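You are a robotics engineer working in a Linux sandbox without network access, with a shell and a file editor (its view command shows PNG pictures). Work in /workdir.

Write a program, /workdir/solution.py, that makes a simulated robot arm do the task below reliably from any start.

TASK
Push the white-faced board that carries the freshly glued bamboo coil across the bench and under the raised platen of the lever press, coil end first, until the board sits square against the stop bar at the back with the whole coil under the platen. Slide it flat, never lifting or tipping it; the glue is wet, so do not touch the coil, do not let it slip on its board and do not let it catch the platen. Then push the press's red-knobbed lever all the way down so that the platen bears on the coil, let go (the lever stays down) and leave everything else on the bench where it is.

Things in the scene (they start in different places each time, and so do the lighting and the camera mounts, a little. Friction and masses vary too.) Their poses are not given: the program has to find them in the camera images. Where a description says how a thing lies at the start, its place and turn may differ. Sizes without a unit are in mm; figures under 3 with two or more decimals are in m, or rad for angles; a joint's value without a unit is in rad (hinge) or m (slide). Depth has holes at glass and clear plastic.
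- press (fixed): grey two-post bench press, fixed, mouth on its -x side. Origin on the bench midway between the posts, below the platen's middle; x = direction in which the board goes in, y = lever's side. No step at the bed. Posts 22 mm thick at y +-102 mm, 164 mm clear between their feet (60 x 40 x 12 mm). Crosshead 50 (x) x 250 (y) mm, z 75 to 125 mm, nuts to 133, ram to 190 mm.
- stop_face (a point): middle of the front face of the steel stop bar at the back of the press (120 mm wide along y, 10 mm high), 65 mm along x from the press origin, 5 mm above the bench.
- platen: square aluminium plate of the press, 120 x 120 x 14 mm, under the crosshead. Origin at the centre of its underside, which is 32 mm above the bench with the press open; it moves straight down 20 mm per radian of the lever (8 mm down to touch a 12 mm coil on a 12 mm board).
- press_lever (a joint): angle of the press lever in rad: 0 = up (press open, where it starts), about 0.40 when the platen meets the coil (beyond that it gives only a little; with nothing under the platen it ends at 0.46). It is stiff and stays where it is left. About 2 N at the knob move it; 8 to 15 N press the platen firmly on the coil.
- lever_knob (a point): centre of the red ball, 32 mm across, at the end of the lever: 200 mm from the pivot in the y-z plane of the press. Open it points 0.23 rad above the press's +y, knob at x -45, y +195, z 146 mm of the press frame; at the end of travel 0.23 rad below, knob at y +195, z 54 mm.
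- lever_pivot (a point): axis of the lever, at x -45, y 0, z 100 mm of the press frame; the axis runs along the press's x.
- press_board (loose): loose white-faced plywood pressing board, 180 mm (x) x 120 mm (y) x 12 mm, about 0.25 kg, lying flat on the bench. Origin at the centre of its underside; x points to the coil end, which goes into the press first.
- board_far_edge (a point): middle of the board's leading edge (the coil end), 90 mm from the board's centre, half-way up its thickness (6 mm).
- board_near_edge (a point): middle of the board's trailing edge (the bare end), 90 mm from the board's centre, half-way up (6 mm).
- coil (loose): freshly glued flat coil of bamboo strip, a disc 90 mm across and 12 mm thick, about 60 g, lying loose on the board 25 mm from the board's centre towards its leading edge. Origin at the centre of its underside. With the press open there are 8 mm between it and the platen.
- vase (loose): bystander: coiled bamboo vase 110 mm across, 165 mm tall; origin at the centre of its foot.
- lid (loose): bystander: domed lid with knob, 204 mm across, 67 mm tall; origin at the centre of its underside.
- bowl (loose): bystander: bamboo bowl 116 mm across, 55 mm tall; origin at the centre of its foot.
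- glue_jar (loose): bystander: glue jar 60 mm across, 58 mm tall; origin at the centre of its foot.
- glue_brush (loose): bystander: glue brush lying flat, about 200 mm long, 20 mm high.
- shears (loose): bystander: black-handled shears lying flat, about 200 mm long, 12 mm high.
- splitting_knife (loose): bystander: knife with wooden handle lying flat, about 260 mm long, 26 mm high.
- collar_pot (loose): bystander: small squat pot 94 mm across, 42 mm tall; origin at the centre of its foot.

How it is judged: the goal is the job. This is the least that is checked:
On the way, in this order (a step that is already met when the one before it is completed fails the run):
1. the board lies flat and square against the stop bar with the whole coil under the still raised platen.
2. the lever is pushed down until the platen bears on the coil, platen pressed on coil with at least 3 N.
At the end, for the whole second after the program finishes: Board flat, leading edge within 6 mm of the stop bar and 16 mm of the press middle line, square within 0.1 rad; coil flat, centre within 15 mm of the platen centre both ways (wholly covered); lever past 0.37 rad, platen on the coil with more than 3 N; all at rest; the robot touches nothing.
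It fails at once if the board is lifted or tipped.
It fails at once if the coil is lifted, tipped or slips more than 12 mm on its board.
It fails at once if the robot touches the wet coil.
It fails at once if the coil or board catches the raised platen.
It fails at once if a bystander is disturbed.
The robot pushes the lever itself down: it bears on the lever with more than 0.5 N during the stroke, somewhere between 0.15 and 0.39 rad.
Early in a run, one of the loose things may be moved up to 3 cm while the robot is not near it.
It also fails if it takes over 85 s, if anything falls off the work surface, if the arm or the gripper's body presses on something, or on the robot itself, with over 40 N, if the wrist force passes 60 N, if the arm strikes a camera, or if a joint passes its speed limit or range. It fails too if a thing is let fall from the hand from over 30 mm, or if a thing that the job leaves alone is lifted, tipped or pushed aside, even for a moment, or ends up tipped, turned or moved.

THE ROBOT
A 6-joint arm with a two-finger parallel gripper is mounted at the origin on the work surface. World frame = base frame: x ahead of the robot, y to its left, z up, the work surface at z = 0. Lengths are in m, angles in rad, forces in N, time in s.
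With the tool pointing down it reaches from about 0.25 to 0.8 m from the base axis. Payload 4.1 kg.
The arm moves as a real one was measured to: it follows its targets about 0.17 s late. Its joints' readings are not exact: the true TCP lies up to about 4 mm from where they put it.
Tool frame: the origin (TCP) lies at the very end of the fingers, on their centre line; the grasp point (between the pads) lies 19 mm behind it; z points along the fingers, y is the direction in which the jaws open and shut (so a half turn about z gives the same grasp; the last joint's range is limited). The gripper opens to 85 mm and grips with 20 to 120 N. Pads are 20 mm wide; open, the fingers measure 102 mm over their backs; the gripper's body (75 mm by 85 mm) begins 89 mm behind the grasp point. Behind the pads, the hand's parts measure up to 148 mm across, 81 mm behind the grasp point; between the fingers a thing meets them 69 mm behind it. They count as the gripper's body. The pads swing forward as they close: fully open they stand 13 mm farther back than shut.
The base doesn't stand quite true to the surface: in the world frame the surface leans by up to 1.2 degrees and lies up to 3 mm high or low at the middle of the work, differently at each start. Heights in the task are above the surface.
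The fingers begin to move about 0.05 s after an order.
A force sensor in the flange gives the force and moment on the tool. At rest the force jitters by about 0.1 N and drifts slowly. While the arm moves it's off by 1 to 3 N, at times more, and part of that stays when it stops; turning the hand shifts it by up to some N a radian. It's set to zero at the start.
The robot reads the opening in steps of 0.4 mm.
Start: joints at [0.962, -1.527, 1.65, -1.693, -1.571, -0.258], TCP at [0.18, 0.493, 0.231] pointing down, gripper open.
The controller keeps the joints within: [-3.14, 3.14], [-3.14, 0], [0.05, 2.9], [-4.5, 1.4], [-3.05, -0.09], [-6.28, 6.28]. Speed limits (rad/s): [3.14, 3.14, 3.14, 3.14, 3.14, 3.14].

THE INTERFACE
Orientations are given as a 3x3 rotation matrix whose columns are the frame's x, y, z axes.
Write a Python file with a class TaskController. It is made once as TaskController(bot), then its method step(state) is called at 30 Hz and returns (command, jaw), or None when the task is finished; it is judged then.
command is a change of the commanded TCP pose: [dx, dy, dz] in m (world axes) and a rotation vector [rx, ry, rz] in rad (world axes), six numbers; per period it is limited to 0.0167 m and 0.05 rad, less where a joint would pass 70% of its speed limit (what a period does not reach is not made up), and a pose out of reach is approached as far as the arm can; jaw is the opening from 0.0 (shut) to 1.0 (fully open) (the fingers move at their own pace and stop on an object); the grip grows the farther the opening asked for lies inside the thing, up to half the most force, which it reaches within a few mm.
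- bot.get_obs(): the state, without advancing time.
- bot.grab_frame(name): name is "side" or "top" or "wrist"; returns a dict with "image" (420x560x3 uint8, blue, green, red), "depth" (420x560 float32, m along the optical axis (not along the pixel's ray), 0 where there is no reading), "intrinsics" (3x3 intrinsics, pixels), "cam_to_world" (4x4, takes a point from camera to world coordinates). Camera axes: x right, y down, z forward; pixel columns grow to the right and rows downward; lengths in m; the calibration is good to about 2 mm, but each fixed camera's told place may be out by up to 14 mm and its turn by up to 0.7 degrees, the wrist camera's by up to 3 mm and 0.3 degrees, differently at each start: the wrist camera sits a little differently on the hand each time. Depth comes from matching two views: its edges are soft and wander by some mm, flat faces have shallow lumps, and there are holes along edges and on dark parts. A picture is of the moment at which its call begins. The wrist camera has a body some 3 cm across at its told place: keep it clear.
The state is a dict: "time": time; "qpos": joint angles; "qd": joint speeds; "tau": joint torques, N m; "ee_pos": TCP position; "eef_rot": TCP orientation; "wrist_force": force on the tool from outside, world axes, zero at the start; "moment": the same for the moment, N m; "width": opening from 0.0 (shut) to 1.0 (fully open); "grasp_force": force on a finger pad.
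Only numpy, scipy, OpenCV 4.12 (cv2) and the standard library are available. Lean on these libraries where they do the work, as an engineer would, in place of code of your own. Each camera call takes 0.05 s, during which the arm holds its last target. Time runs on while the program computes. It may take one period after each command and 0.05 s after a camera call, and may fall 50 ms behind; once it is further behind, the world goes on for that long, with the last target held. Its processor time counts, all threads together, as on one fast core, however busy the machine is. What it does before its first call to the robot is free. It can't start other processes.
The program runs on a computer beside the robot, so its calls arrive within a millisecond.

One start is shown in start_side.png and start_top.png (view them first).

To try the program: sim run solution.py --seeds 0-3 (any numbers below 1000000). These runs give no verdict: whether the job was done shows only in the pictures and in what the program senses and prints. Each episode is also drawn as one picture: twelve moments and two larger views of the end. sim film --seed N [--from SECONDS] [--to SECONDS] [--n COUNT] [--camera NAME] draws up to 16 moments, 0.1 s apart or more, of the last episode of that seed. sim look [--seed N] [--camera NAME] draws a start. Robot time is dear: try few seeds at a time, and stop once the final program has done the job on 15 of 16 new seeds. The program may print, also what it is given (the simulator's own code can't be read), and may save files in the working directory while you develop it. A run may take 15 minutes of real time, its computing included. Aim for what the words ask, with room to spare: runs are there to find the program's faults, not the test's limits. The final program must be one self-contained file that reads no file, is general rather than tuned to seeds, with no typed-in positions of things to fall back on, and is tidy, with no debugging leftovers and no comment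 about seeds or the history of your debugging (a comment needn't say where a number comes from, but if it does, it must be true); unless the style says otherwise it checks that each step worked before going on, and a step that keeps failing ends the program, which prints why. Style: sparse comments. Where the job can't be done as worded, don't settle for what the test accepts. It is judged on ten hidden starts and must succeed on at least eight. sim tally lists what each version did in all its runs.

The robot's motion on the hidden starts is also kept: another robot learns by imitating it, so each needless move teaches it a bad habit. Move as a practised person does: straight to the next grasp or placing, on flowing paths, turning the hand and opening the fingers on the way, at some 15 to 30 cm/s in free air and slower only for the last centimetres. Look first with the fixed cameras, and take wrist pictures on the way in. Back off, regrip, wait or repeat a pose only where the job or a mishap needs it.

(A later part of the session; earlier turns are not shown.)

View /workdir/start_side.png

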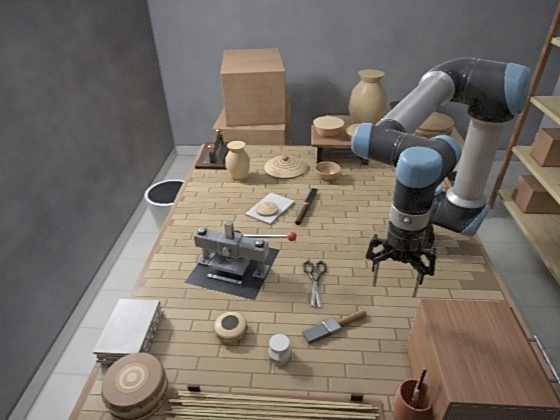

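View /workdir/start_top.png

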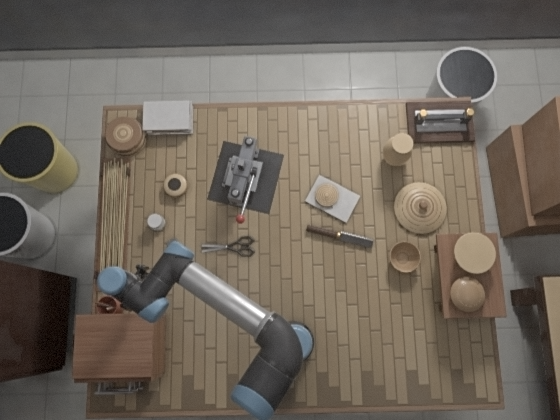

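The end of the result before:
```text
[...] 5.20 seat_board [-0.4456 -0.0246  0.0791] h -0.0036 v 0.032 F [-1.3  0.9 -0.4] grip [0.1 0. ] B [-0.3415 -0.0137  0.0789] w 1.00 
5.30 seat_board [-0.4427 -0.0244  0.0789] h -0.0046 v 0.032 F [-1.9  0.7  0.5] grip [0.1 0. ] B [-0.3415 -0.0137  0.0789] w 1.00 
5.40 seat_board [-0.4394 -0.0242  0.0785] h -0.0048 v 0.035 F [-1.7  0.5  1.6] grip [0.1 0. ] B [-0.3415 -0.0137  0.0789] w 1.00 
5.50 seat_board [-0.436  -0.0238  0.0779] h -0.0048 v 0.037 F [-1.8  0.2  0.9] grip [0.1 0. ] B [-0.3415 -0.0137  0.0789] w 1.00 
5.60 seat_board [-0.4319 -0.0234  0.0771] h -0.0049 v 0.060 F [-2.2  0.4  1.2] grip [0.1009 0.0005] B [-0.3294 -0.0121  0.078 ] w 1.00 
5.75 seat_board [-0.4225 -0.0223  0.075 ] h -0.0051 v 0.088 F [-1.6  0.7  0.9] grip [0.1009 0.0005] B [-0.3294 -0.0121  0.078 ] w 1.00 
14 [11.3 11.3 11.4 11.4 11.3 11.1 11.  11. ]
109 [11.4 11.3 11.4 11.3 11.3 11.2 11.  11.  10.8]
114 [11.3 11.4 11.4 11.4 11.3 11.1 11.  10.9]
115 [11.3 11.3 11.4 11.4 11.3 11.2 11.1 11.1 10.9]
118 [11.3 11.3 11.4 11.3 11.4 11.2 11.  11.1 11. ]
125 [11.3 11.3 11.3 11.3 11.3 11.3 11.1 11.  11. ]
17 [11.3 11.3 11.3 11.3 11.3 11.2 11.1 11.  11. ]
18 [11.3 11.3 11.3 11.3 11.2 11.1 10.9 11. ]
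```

```bash
cd /workdir; sim tally | tail -2; cat solution.py; awk 'length>120' solution.py
```

View /workdir/pics/film_80_17.png

```text
version 8, dev.py: 2 runs, on seeds 17-18; peak wrist force 15 N, highest fall 0 mm, largest shift of a thing to be left alone 0 mm
The program as it stands hasn't run.
"""Slides the coil board into the lever press with two open fingers, then pushes the lever down.

Poses on the bench are (x, y, yaw); hand poses are (x, y, height of the TCP above the bench, yaw).
"""
from collections import deque

import cv2
import numpy as np
from scipy.interpolate import BSpline
from scipy.ndimage import gaussian_filter1d
from scipy.optimize import least_squares, nnls
from scipy.spatial.transform import Rotation

BOARD = np.array([0.180, 0.120, 0.012])
COIL_AHEAD, COIL_RADIUS, COIL_TOP = 0.025, 0.045, 0.024
CROSSHEAD = np.array([0.050, 0.250, 0.125])
PLATEN_HALF, PLATEN_TOP = 0.060, 0.046
SEATED_X = 0.065 - BOARD[0] / 2  # board centre in the press frame when at the stop bar
MOUTH_X = -0.045 - BOARD[0] / 2  # the same, just before it passes between the feet
KNOB = np.array([-0.045, 0.195, 0.146])
KNOB_RADIUS, LEVER_LENGTH, LEVER_RISE = 0.016, 0.200, 0.23
LEVER_CONTACT, LEVER_END = 0.40, 0.46

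PUSH_HEIGHT = -0.009  # the open fingertips, some 14 mm behind the TCP, then clear the bench by 5 mm
PUSH_POINT = np.array([0.010, 0, PUSH_HEIGHT - BOARD[2]])  # where the board's top edge meets them, tool frame
PUSH_REACH = PUSH_POINT[0] + BOARD[0] / 2
AIR_SPEED, PUSH_SPEED, TOUCH_SPEED, CREEP_SPEED = 0.27, 0.12, 0.035, 0.008
SEAT_FORCE, JAM_FORCE, LEVER_FORCE = 4.5, 12.0, 9.0
PICTURE_TIME, PICTURE_PERIOD = 0.05, 0.35
TRIES = 3


class Failure(Exception):
    pass


def rot2(angle):
    return np.array([[np.cos(angle), -np.sin(angle)], [np.sin(angle), np.cos(angle)]])


def wrap(angle):
    return (angle + np.pi) % (2 * np.pi) - np.pi


def place(pose, xy):
    return np.asarray(xy) @ rot2(pose[2]).T + pose[:2]


def local(pose, xy):
    return (np.asarray(xy) - pose[:2]) @ rot2(pose[2])


def relative(frame, pose):
    return np.r_[local(frame, pose[:2]), wrap(pose[2] - frame[2])]


def outside(pose, half_size, xy):
    """How far places lie outside a rectangle; negative inside it."""
    return (np.abs(local(pose, xy)) - half_size).max(-1)


def bench_pose(state):
    """The pose that the hand would have if stood upright about the push point."""
    rotation = state["eef_rot"]
    yaw = np.arctan2(rotation[0, 1], -rotation[1, 1])
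    contact = state["ee_pos"] + rotation @ PUSH_POINT
    return np.r_[contact[:2] - PUSH_POINT[0] * rot2(yaw)[:, 0], yaw]


def smoothstep(share):
    share = np.clip(share, 0, 1)
    return share ** 2 * (3 - 2 * share)


# ---------------------------------------------------------------- perception

class View:
    """One picture, with the bench plane z = ax + by + c fitted to it and each pixel's height above that."""

    def __init__(self, frame, bands, plane=None):
        self.image, self.depth = frame["image"], frame["depth"]
        self.eye = frame["cam_to_world"][:3, 3]
        self.to_ray = frame["cam_to_world"][:3, :3] @ np.linalg.inv(frame["intrinsics"])
        rows, cols = self.depth.shape
        v, u = np.mgrid[3:rows:7, 3:cols:7]
        p = self.points(u, v)[self.depth[v, u] > 0]
        p = p[(np.abs(p[:, 2]) < 0.05) & (np.hypot(p[:, 0], p[:, 1]) < 0.9)]
        basis = np.c_[p[:, :2], np.ones(len(p))]
        self.plane = np.array([0, 0, np.median(p[:, 2])]) if plane is None else plane
        for band in bands:
            near = np.abs(p[:, 2] - basis @ self.plane) < band
            if near.sum() > 200:
                self.plane = np.linalg.lstsq(basis[near], p[near, 2], rcond=None)[0]
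        self.up = np.r_[-self.plane[:2], 1.0]
        self.eye_height = self.height_of(self.eye)
        a, b, c = self.up @ self.to_ray
        rise = (a * np.arange(cols) + (b * np.arange(rows) + c)[:, None]) * self.depth
        self.height = np.where(self.depth > 0, self.eye_height + rise, np.nan).astype(np.float32)

    def height_of(self, point):
        return point @ self.up - self.plane[2]

    def rays(self, u, v):
        return np.stack([u, v, np.ones_like(u)], -1) @ self.to_ray.T

    def points(self, u, v):
        return self.eye + self.rays(u, v) * self.depth[v, u][..., None]

    def on_level(self, u, v, level):
        """Where the rays of pixels meet a level above the bench."""
        rays = self.rays(u, v)
        return (self.eye + rays * ((level - self.eye_height) / (rays @ self.up))[..., None])[..., :2]

    def heights_towards(self, xy, level):
        """The heights seen along the rays through places on a level above the bench."""
        z = xy @ self.plane[:2] + self.plane[2] + level
        q = (np.concatenate([xy, z[..., None]], -1) - self.eye) @ np.linalg.inv(self.to_ray).T
        pixels = (q[..., :2] / q[..., 2:]).astype(np.float32)
        return cv2.remap(self.height, pixels, None, cv2.INTER_LINEAR, borderValue=np.nan)


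def blobs(mask, least):
    count, labels, stats, _ = cv2.connectedComponentsWithStats(mask.astype(np.uint8))
    for i in range(1, count):
        x, y, w, h, area = stats[i]
        if area >= least:
            v, u = np.nonzero(labels[y:y + h, x:x + w] == i)
            yield u + x, v + y


def grid_cells(points, cell):
    cells = np.unique(np.round(points[:, :2] / cell) @ [1, 1j])
    return np.c_[cells.real, cells.imag] * cell


def red(image):
    b, g, r = cv2.split(image.astype(np.int16))
    return (2 * r > 3 * g) & (r - g > 2 * (g - b)) & (r - g > 15)


def rough_press(view):
    """Swings the crosshead's outline about each red patch at the knob's height; keeps the best match."""
    cell = 0.008
    v, u = np.nonzero(np.abs(view.height - CROSSHEAD[2]) < 0.012)
    cells = grid_cells(view.points(u, v), cell)
    yaws = np.arange(-np.pi, np.pi, 0.02)
    turns = rot2(yaws).transpose(2, 0, 1)
    best, found = 0.5, None
    for u, v in blobs(red(view.image) & (np.abs(view.height - KNOB[2]) < 0.035), 8):
        knob = view.on_level(u.mean(), v.mean(), KNOB[2])
        near = cells[np.linalg.norm(cells - knob, axis=1) < 0.38] - knob
        beyond = (np.abs(near @ turns + KNOB[:2]) - CROSSHEAD[:2] / 2).max(-1)
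        score = (beyond < 0.004).sum(1) - ((beyond > 0.01) & (beyond < 0.04)).sum(1)
        score = gaussian_filter1d(score * cell ** 2 / CROSSHEAD[:2].prod(), 1.5, mode="wrap")
        i = score.argmax()
        if score[i] > best:
            best, found = score[i], np.r_[knob - turns[i] @ KNOB[:2], yaws[i]]
    return found


def rough_board(view, press):
    """The pale or slightly raised patch in front of the press that best matches the board's size."""
    hsv = cv2.cvtColor(cv2.GaussianBlur(view.image, (3, 3), 0), cv2.COLOR_BGR2HSV)
    saturation, value = np.median(hsv[np.abs(view.height) < 0.006][::5, 1:], axis=0)
    bright = (hsv[..., 2] > 0.8 * value) & ~(np.abs(view.height - BOARD[2]) > 0.025)
    masks = [bright & (hsv[..., 1] < share * saturation) for share in (0.55, 0.4, 0.25)]
    smooth = cv2.medianBlur(np.nan_to_num(view.height), 5)
    masks.append((smooth > 0.007) & (smooth < 0.04))
    best, found = 0.04, None
    for mask in masks:
        for u, v in blobs(cv2.morphologyEx(mask.astype(np.uint8), cv2.MORPH_OPEN, np.ones((2, 2))), 250):
            centre, size, degrees = cv2.minAreaRect(view.on_level(u, v, BOARD[2]).astype(np.float32))
            misfit = abs(max(size) - BOARD[0]) + abs(min(size) - BOARD[1])
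            if misfit < best and local(press, centre)[0] < 0:
                axis = np.radians(degrees + 90 * (size[0] < size[1]))
                best, found = misfit, np.r_[centre, press[2] + wrap(2 * (axis - press[2])) / 2]
    return found


def box_edges(half_x, half_y, top, drop):
    """Rows of (x, y, outward normal, top, drop) round a face; its edge is sought `drop` below its top."""
    rows = []
    for sign in (1, -1):
        rows += [(sign * half_x, y, sign, 0, top, drop) for y in np.arange(0.006 - half_y, half_y - 0.005, 0.004)]
        rows += [(x, sign * half_y, 0, sign, top, drop) for x in np.arange(0.006 - half_x, half_x - 0.005, 0.004)]
    return np.array(rows)


BOARD_EDGES = box_edges(*BOARD[:2] / 2, BOARD[2], 0.006)
PLATEN_EDGES = box_edges(PLATEN_HALF, PLATEN_HALF, PLATEN_TOP, 0.010)
CROSSHEAD_EDGES = box_edges(*CROSSHEAD[:2] / 2, CROSSHEAD[2], 0.020)
PRESS_EDGES = np.vstack([PLATEN_EDGES, CROSSHEAD_EDGES[np.abs(CROSSHEAD_EDGES[:, 1]) > 0.05]])
COIL_EDGES = np.array([(COIL_RADIUS * np.cos(a), COIL_RADIUS * np.sin(a), np.cos(a), np.sin(a), COIL_TOP, 0.006)
                       for a in np.linspace(0, 2 * np.pi, 70, endpoint=False)])


def edge_points(view, pose, edges, reach):
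    """Scans across each model edge for the step down from its face; returns the steps and their edges."""
    spot, normal = place(pose, edges[:, :2]), edges[:, 2:4] @ rot2(pose[2]).T
    top, drop = edges[:, 4:5], edges[:, 5:6]
    wall_in_sight = ((view.eye[:2] - spot) * normal).sum(1, keepdims=True) > 0
    offsets = np.arange(-reach - 0.005, reach + 0.005, 0.001)
    height = view.heights_towards(spot[:, None] + offsets[:, None] * normal[:, None], top - drop * wall_in_sight)
    high, low = height > top - drop, height <= top - drop
    step = (np.abs(height - top) < 0.004)[:, :-9] & high[:, 2:-7] & low[:, 7:-2] & low[:, 9:]
    rows = np.nonzero(step.any(1))[0]
    first = np.where(step[rows], np.abs(offsets[4:-5]), np.inf).argmin(1)
    window = rows[:, None], first[:, None] + np.arange(10)
    on_face = (0.5 + 0.5 * high[window] - 0.5 * low[window]).sum(1)
    offset = offsets[first] + (on_face - 0.5) * 0.001
    return spot[rows] + offset[:, None] * normal[rows], edges[rows]


def fit_outline(view, pose, edges, reaches, least):
    """Refines a pose; None unless at least `least` edge points agree along its x and its y."""
    def misfit(trial, guess, points, seen):
        across = ((local(trial, points) - seen[:, :2]) * seen[:, 2:4]).sum(1)
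        return np.r_[across, (trial - guess) * [0.02, 0.02, 0.002]]

    for reach in reaches:
        points, seen = edge_points(view, pose, edges, reach)
        if len(seen) < 8:
            return None
        fit = least_squares(misfit, pose, args=(pose, points, seen), x_scale=[1, 1, 10], max_nfev=12,
                            loss="soft_l1" if reach > 0.015 else "cauchy", f_scale=0.0015)
        pose = fit.x
    good = np.abs(fit.fun[:-3]) < 0.003
    return pose if good.mean() > 0.8 and ((seen[good, 2:4] ** 2).sum(0) >= least).all() else None


def find_knob(view, guess):
    """The centre (x, y, height) of the red ball near a guess."""
    v, u = np.nonzero(red(view.image) & (np.abs(view.height - guess[2]) < 0.05))
    p = view.points(u, v)
    p = p[np.linalg.norm(p[:, :2] - guess[:2], axis=1) < 0.04]
    if len(p) < 150:
        return None
    p = p[::len(p) // 300 + 1]
    fit = least_squares(lambda centre: np.linalg.norm(p - centre, axis=1) - KNOB_RADIUS,
                        np.median(p, 0) - [0, 0, 0.7 * KNOB_RADIUS], loss="cauchy", f_scale=0.001, max_nfev=15)
    return np.r_[fit.x[:2], view.height_of(fit.x)] if np.median(np.abs(fit.fun)) < 0.0015 else None


def find_clutter(view, press, board):
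    """Places, on a 4 mm grid, where something other than the press and the board lies on the bench."""
    tall = (view.height > 0.06) | ((view.depth > 0) & (view.depth < 0.22))
    smeared = cv2.dilate(tall.astype(np.uint8), np.ones((17, 17))) > 0  # depth is unsound beside tall things
    raised = (cv2.medianBlur(np.nan_to_num(view.height), 3) > 0.004) & (view.height > 0.004) & ~smeared
    v, u = np.nonzero(raised)
    xy = view.points(u, v)[:, :2]
    raised[v, u] = (outside(board, BOARD[:2] / 2, xy) > 0.008) & (outside(press, (0.085, 0.13), xy) > 0)
    _, labels, stats, _ = cv2.connectedComponentsWithStats(raised.astype(np.uint8))
    v, u = np.nonzero(raised & (stats[:, cv2.CC_STAT_AREA] > 60)[labels])
    return grid_cells(view.points(u, v), 0.004)


def room_behind(view, board):
    """The distance from the board's bare end to the nearest tall thing within the hand's width."""
    tall = (view.height > 0.05) & (view.height < 0.2)
    v, u = np.nonzero(cv2.erode(tall.astype(np.uint8), np.ones((3, 3))))
    x, y = local(board, view.points(u, v)[:, :2]).T
    return np.min(-x[(x < 0) & (np.abs(y) < 0.11)], initial=1.0) - BOARD[0] / 2


# ---------------------------------------------------------------- motion

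def lane_sides(clutter, board):
    """Rows of (x, y, side): the clutter nearest to the board's way on its left (1) and its right (-1)."""
    x, y = clutter.T
    aside = y - np.interp(x, [board[0], 0], [board[1], 0])
    near = (np.abs(aside) < 0.17) & (x > board[0] - 0.14) & (x < 0)
    order = np.nonzero(near)[0][np.argsort(np.abs(aside[near]))]
    nearest = order[np.unique(np.c_[np.floor(x / 0.015), np.sign(aside)][order], axis=0, return_index=True)[1]]
    return np.c_[clutter[nearest], np.sign(aside[nearest])]


def soft_constrained_lstsq(A, b, G, h):
    """Minimises |Ax - b|^2 + |max(Gx - h, 0)|^2 by way of its dual."""
    unwind = np.linalg.inv(np.linalg.cholesky(A.T @ A))
    free = unwind.T @ unwind @ A.T @ b
    M = unwind @ G.T
    dual = nnls(np.vstack([M, np.eye(len(h))]), np.r_[np.zeros(len(M)), G @ free - h])[0]
    return free - unwind.T @ M @ dual


def plan_push(board, aim, sides):
    """Plans the board's way, in the press frame, onto the line y = aim and clear of the lane's sides.

    The board stays on both fingers while the push is slanted less than friction allows and acts
    between them, so the plan keeps slant and offset small. Returns the sideways drift and the turn
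    per metre of advance to begin with, and the poses along the way.
    """
    n, arm, gyration = 16, 0.095, 0.09
    most_slant, most_offset, margin = 0.45, 0.042, 0.025
    ds = max(SEATED_X - board[0], 0.05) / n
    x = board[0] + ds * np.arange(1, n + 1)
    slant, offset = np.eye(n, 2 * n), np.eye(n, 2 * n, n)
    curvature = -(offset + arm * slant) / gyration ** 2
    turn = np.cumsum(curvature, 0) * ds
    drift = np.cumsum(turn - curvature * ds / 2 + slant, 0) * ds

    def axis_y(i, ahead):
        """y of the board's middle line at step i, `ahead` of its centre, as (gain on the plan, constant)."""
        return drift[i] + ahead[:, None] * turn[i], board[1] + (x[i] - board[0] + ahead) * board[2]

    effort = np.vstack([slant / most_slant, offset / most_offset])
    weight = np.clip((x - MOUTH_X) / 0.05, 0, 1) / 0.006
    weight[-1] = 3 / 0.006
    weight = np.tile(weight, 2)
    gain, constant = axis_y(np.tile(np.arange(n), 2), np.repeat([-BOARD[0] / 2, BOARD[0] / 2], n))
    A, b = np.vstack([effort, weight[:, None] * gain]), np.r_[np.zeros(2 * n), weight * (aim - constant)]

    ahead = sides[:, 0] - x[:, None]
    i, j = np.nonzero((ahead > -PUSH_REACH - 0.02) & (ahead < BOARD[0] / 2 + 0.01))
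    gain, constant = axis_y(i, ahead[i, j])
    room = sides[j, 2] * (sides[j, 1] - constant) - BOARD[1] / 2 - margin
    close = room < 0.05
    G = np.vstack([20 * effort, -20 * effort, (sides[j, 2:] * gain)[close] / 0.012])
    plan = soft_constrained_lstsq(A, b, G, np.r_[np.full(4 * n, 20.0), room[close] / 0.012])
< truncated lines 322-353 >
...os"].copy(), self.state["eef_rot"].copy()
        self.hand = np.r_[self.position, bench_pose(self.state)[2]]
        self.jaw = 1.0
        self.lean = self.landing_lean = 0.0  # of the hand, forward about the push point
        self.plane = np.zeros(3)  # the bench as the hand follows it, eased towards the latest measurement
        self.seen_plane = None
        self.clock, self.dt = self.state["time"], 0.0
        self.last_picture, self.picture_due = -np.inf, False
        self.press = self.board = self.coil = self.knob = self.sides = self.aim = None
        self.clutter = np.empty((0, 2))
        self.grip = np.array([PUSH_REACH, 0.0])  # the board's centre in the hand's frame
        self.script = self.job()

    def step(self, state):
        self.state = state
        try:
            next(self.script)
        except StopIteration:
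            return None
        except Failure as failure:
            print(f"Stopped: {failure}.")
            return None
        return self.command(), self.jaw

    def command(self):
        """The step towards self.hand, the fingers square to the bench but for the lean."""
        if self.seen_plane is not None:
            self.plane = self.ease(self.plane, self.seen_plane)
        x, y, height, yaw = self.hand
        down = np.r_[self.plane[:2], -1.0]
        down /= np.linalg.norm(down)
        across = np.cross(down, [np.cos(yaw), np.sin(yaw), 0])
        across /= np.linalg.norm(across)
        upright = np.c_[np.cross(across, down), across, down]
        rotation = upright @ Rotation.from_euler("y", -self.lean).as_matrix()
        shift = [x, y, height + self.plane @ [x, y, 1]] + (upright - rotation) @ PUSH_POINT - self.position
        turn = Rotation.from_matrix(rotation @ self.rotation.T).as_rotvec()
        shift *= 0.0166 / max(np.linalg.norm(shift), 0.0166)
        turn *= 0.045 / max(np.linalg.norm(turn), 0.045)
        self.position = self.position + shift
        self.rotation = Rotation.from_rotvec(turn).as_matrix() @ self.rotation
        return np.r_[shift, turn]

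    def tick(self, watching=False):
        """Sets this period's dt. The hold during a picture is spread over the moves before and after it."""
        now = self.bot.get_obs()["time"]
        self.picture_due = watching and now - self.last_picture > PICTURE_PERIOD
        clock = now + PICTURE_TIME / 2 * self.picture_due
        self.dt, self.clock = np.clip(clock - self.clock, 0.0, 0.06), clock

    def ease(self, value, goal):
        return value + (goal - value) * min(1.0, self.dt / 0.2)

    def look(self):
        """A wrist picture and the hand's bench pose in it."""
        state = self.bot.get_obs()
        bands = (0.02, 0.01, 0.004, 0.002) if self.seen_plane is None else (0.005, 0.003, 0.002)
        view = View(self.bot.grab_frame("wrist"), bands, self.seen_plane)
        self.seen_plane, self.last_picture, self.picture_due = view.plane, state["time"], False
        return view, bench_pose(state)

    def tcp_height(self):
        x, y, z = self.state["ee_pos"]
        return z - self.plane @ [x, y, 1]

    def lift(self, rise):
        """Raises the hand and lets it come to rest."""
        points = self.hand + np.linspace(0, rise, 4)[:, None] * [0, 0, 1, 0]
        path = Glide(len(points), TOUCH_SPEED)
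        while not path.done or self.hand[2] - self.tcp_height() > 0.001:
            self.tick()
            self.hand = path.advance(points, self.dt)
            yield

    def job(self):
        self.survey()
        yield from self.approach_board()
        yield from self.seat_board()
        yield from self.approach_knob()
        yield from self.close_press()

    def survey(self):
        for _ in range(TRIES):
            for camera in ("top", "side"):
                view = View(self.bot.grab_frame(camera), (0.02, 0.012, 0.006, 0.006))
                if self.press is None:
                    self.press = rough_press(view)
                if self.press is not None and self.board is None:
                    self.board = rough_board(view, self.press)
                if self.board is not None:
                    self.landing_lean = np.interp(room_behind(view, self.board), [0.05, 0.11], [0.3, 0.0])
                    return
        raise Failure(f"the fixed cameras do not show the {'press' if self.press is None else 'board'}")

    def approach_board(self):
        """Passes the press and the board, measuring both, and comes down behind the board's bare end."""
        start, board = self.hand.copy(), self.board.copy()
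        lookout = place(self.press, (0.05, 0.16))
        descent = [(0.06, 0.25), (-PUSH_REACH - 0.012 + 0.12 * self.landing_lean, 0.17),
                   (-PUSH_REACH - 0.009, 0.05), (-PUSH_REACH - 0.008, PUSH_HEIGHT), (-PUSH_REACH - 0.002, PUSH_HEIGHT)]
        path = Glide(2 + len(descent), TOUCH_SPEED)
        presses, misses, cleared = [], 0, False
        while not path.done:
            if self.picture_due:
                view, hand = self.look()
                if local(self.press, hand[:2])[0] > -0.19:
                    press = fit_outline(view, self.press, PRESS_EDGES, (0.045, 0.02, 0.008), (45, 12))
                    if press is not None:
                        presses.append(press)
                        self.press = np.mean(presses, 0)
                misses = 0 if self.measure_board(view) else misses + 1
            past_lookout = local(self.press, self.state["ee_pos"][:2])[0] < 0.02
            self.tick(past_lookout and (self.hand[2] > 0.03 or not cleared))
            board = self.ease(board, self.board)
            shifted = np.linalg.norm(board[:2] - self.board[:2]) > 0.004
            cleared = cleared and not shifted
            waiting = False
            if self.hand[2] < 0.07 and not cleared:
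                if misses > 10 or not presses:
                    raise Failure(f"the wrist camera could not measure the {'board' if presses else 'press'}")
                waiting = misses > 0 or shifted
                if waiting:
                    path.speed = 0.0
                else:
                    self.check_way()
                    cleared = True
            yaw = start[3] + wrap(board[2] - start[3])
            points = [start, np.r_[lookout, 0.26, (start[3] + yaw) / 2]]
            points += [np.r_[place(board, (x, 0)), height, yaw] for x, height in descent]
            self.hand = path.advance(np.array(points), 0.0 if waiting else self.dt)
            self.lean = self.landing_lean * smoothstep((path.at - 0.25) / 0.35)
            yield

    def measure_board(self, view):
        board = fit_outline(view, self.board, BOARD_EDGES, (0.06, 0.03, 0.008), (20, 28))
        if board is None:
            return False
        self.board = board
        self.measure_coil(view)
        self.clutter = np.vstack([self.clutter, find_clutter(view, self.press, board)])
        return self.coil is not None

    def measure_coil(self, view):
        guess = place(self.board, (COIL_AHEAD, 0) if self.coil is None else self.coil)
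        coil = fit_outline(view, np.r_[guess, self.board[2]], COIL_EDGES, (0.025, 0.006), (10, 5))
        if coil is not None:
            self.coil = local(self.board, coil[:2])

    def check_way(self):
        """Settles the lane and the line to aim for, and makes sure that fingers and board can pass."""
        board, clutter = relative(self.press, self.board), local(self.press, self.clutter)
        self.sides = lane_sides(clutter, board)
        self.aim = np.clip(-self.coil[1] / 2, -0.01, 0.01)
        if self.coil[0] < 0:
            raise Failure("the board's coil end points away from the press")
        landing = np.r_[place(board, (-PUSH_REACH - 0.004, 0)), board[2]]
        if (outside(landing, (0.014, 0.05), clutter) < -0.002).sum() > 3:
            raise Failure("something lies where the fingers must come down")
        for pose in plan_push(board, self.aim, self.sides)[2]:
            if (outside(pose, BOARD[:2] / 2, clutter) < -0.004).sum() > 3:
                raise Failure("something lies in the board's way")

    def seat_board(self):
        for attempt in range(TRIES):
            yield from self.push(TOUCH_SPEED if attempt == 0 else 0.0)
            view, hand = self.look()
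            if not self.track_board(view, hand):
                continue
            x, y, yaw = relative(self.press, self.board)
            if SEATED_X - x < 0.004:
                break
        else:
            raise Failure("the board does not reach the stop bar")
        coil = local(self.press, place(self.board, self.coil))
        if abs(y) > 0.016 or abs(yaw) > 0.1 or np.abs(coil).max() > PLATEN_HALF - COIL_RADIUS + 0.002:
            raise Failure("the board is askew or the platen does not cover the coil")
        print(f"Board seated: {1000 * (SEATED_X - x):+.1f} mm from the stop bar, {1000 * y:+.1f} mm aside, "
              f"turned {yaw:+.3f} rad; coil {1000 * np.abs(coil).max():.1f} mm off the platen's centre.")

    def track_board(self, view, hand):
        """Measures the board against the fingers and, once that is in sight, the platen."""
        board = fit_outline(view, np.r_[place(hand, self.grip), hand[2]], BOARD_EDGES, (0.015, 0.006), (8, 12))
        if board is None:
            return False
        self.board = board
        self.grip = local(hand, place(board, (-BOARD[0] / 2, 0))) + [BOARD[0] / 2, 0]
        if local(self.press, hand[:2])[0] > -0.16:
            platen = fit_outline(view, self.press, PLATEN_EDGES, (0.008,), (10, 4))
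            if platen is not None:
                self.press = np.r_[platen[:2], self.press[2]]
        else:
            self.measure_coil(view)
        return True

    def push(self, speed):
        """Steers the board into the press until it resists, then takes the load off the fingers."""
        grip, height, misses = self.grip.copy(), self.hand[2], 0
        first = np.r_[self.hand[:2], self.hand[3]]
        recent = deque([self.state["wrist_force"]], maxlen=20)
        while True:
            if self.picture_due:
                misses = 0 if self.track_board(*self.look()) else misses + 1
                if misses > TRIES:
                    raise Failure("the board is no longer in front of the fingers")
            hand = np.r_[self.hand[:2], self.hand[3]]
            grip = self.ease(grip, self.grip)
            centre = place(hand, grip)
            board = relative(self.press, np.r_[centre, hand[2]])
            left = SEATED_X - board[0]
            force = self.state["wrist_force"] - np.median(recent, 0)
            recent.append(self.state["wrist_force"])
            resistance = -force[:2] @ rot2(hand[2])[:, 0]
            if force[2] > 6.0 and force[2] > resistance:  # the fingertips rub on the bench
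                height = min(height + 0.0005, PUSH_HEIGHT + 0.003)
            elif resistance > (SEAT_FORCE if left < 0.005 else JAM_FORCE):
                break
            if left < -0.012:
                raise Failure("no stop bar was felt")

            gone = local(first, hand[:2])[0]
            self.tick(gone > 0.02 and left > 0.002)
            braking = max(left - 0.001, 0.0)
            speed = min(PUSH_SPEED if gone > 0.012 else TOUCH_SPEED, speed + 0.25 * self.dt,
                        CREEP_SPEED + min(np.sqrt(0.3 * braking), 3.0 * braking))
            slant, curvature = np.array(plan_push(board, self.aim, self.sides)[:2]) * np.clip(gone / 0.008, 0, 1)
            centre = centre + rot2(hand[2]) @ [1, slant] * speed * self.dt
            yaw = hand[2] + curvature * speed * self.dt
            self.hand = np.r_[centre - rot2(yaw) @ grip, height, yaw]
            self.lean = min(self.lean, self.landing_lean * smoothstep((0.13 - gone) / 0.12))
            yield
        self.tick()
        self.hand[:2] = place(bench_pose(self.state), (-0.001, 0))
        yield

    def approach_knob(self):
        """Rises clear of the board and the lever, shutting the fingers, and comes down over the knob."""
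        start = self.hand.copy()
        self.knob = np.r_[place(self.press, KNOB[:2]), KNOB[2]]
        knob, knob_seen = self.knob.copy(), False
        x, y = local(self.press, start[:2])
        clear = [(x - 0.012, y, start[2]), (x - 0.016, y, 0.04), (x - 0.01, 0.09, 0.17), (-0.085, 0.18, 0.225)]
        clear = [np.r_[place(self.press, p[:2]), p[2], start[3]] for p in clear]
        path = Glide(7, TOUCH_SPEED)
        while not path.done:
            if self.picture_due:
                found = find_knob(self.look()[0], self.knob)
                if found is not None:
                    self.knob, knob_seen = found, True
            self.tick(self.tcp_height() > 0.14 and not knob_seen)
            if self.tcp_height() > 0.03:
                self.jaw = 0.0
            knob = self.ease(knob, self.knob)
            over = [np.r_[knob + [0, 0, KNOB_RADIUS + gap], start[3]] for gap in (0.04, 0.005)]
            self.hand = path.advance(np.array([start, *clear, *over]), self.dt)
            yield

    def lever_angle(self, knob_height):
        sine = np.sin(LEVER_RISE) - (self.knob[2] - knob_height) / LEVER_LENGTH
        return LEVER_RISE - np.arcsin(np.clip(sine, -1, 1))

    def close_press(self):
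        for _ in range(TRIES):
            yield from self.stroke()
            pressed = self.hand.copy()
            yield from self.lift(0.04)
            knob = find_knob(self.look()[0], pressed[:3] - [0, 0, KNOB_RADIUS])
            if knob is not None and self.lever_angle(knob[2]) > LEVER_CONTACT - 0.02:
                print(f"Press closed: the lever stays at {self.lever_angle(knob[2]):.3f} rad.")
                return
        raise Failure("the lever does not stay down")

    def stroke(self):
        """Follows the knob's arc down, slowing as the platen nears the coil, until it presses firmly."""
        free = self.state["wrist_force"][2]
        outward = rot2(self.press[2])[:, 1]
        pivot = self.knob[:2] - outward * KNOB[1]
        speed, deadline = TOUCH_SPEED, self.clock + 8.0
        while True:
            self.tick()
            load = self.state["wrist_force"][2] - free
            reached = self.lever_angle(self.tcp_height() - KNOB_RADIUS)
            angle = self.lever_angle(self.hand[2] - KNOB_RADIUS)
            if load > (LEVER_FORCE if reached > LEVER_CONTACT - 0.03 else 2 * LEVER_FORCE):
                return
            if angle > LEVER_END + 0.02 or self.clock > deadline:
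                raise Failure("the lever meets no resistance")
            braking = max(LEVER_CONTACT - angle, 0.0) * LEVER_LENGTH
            speed = min(PUSH_SPEED if angle > 0.02 else TOUCH_SPEED, speed + 0.3 * self.dt,
                        CREEP_SPEED + min(np.sqrt(0.3 * braking), 3.0 * braking))
            self.hand[:2] = pivot + outward * LEVER_LENGTH * np.cos(LEVER_RISE - max(angle, 0.0))
            self.hand[2] -= speed * self.dt
            yield
```

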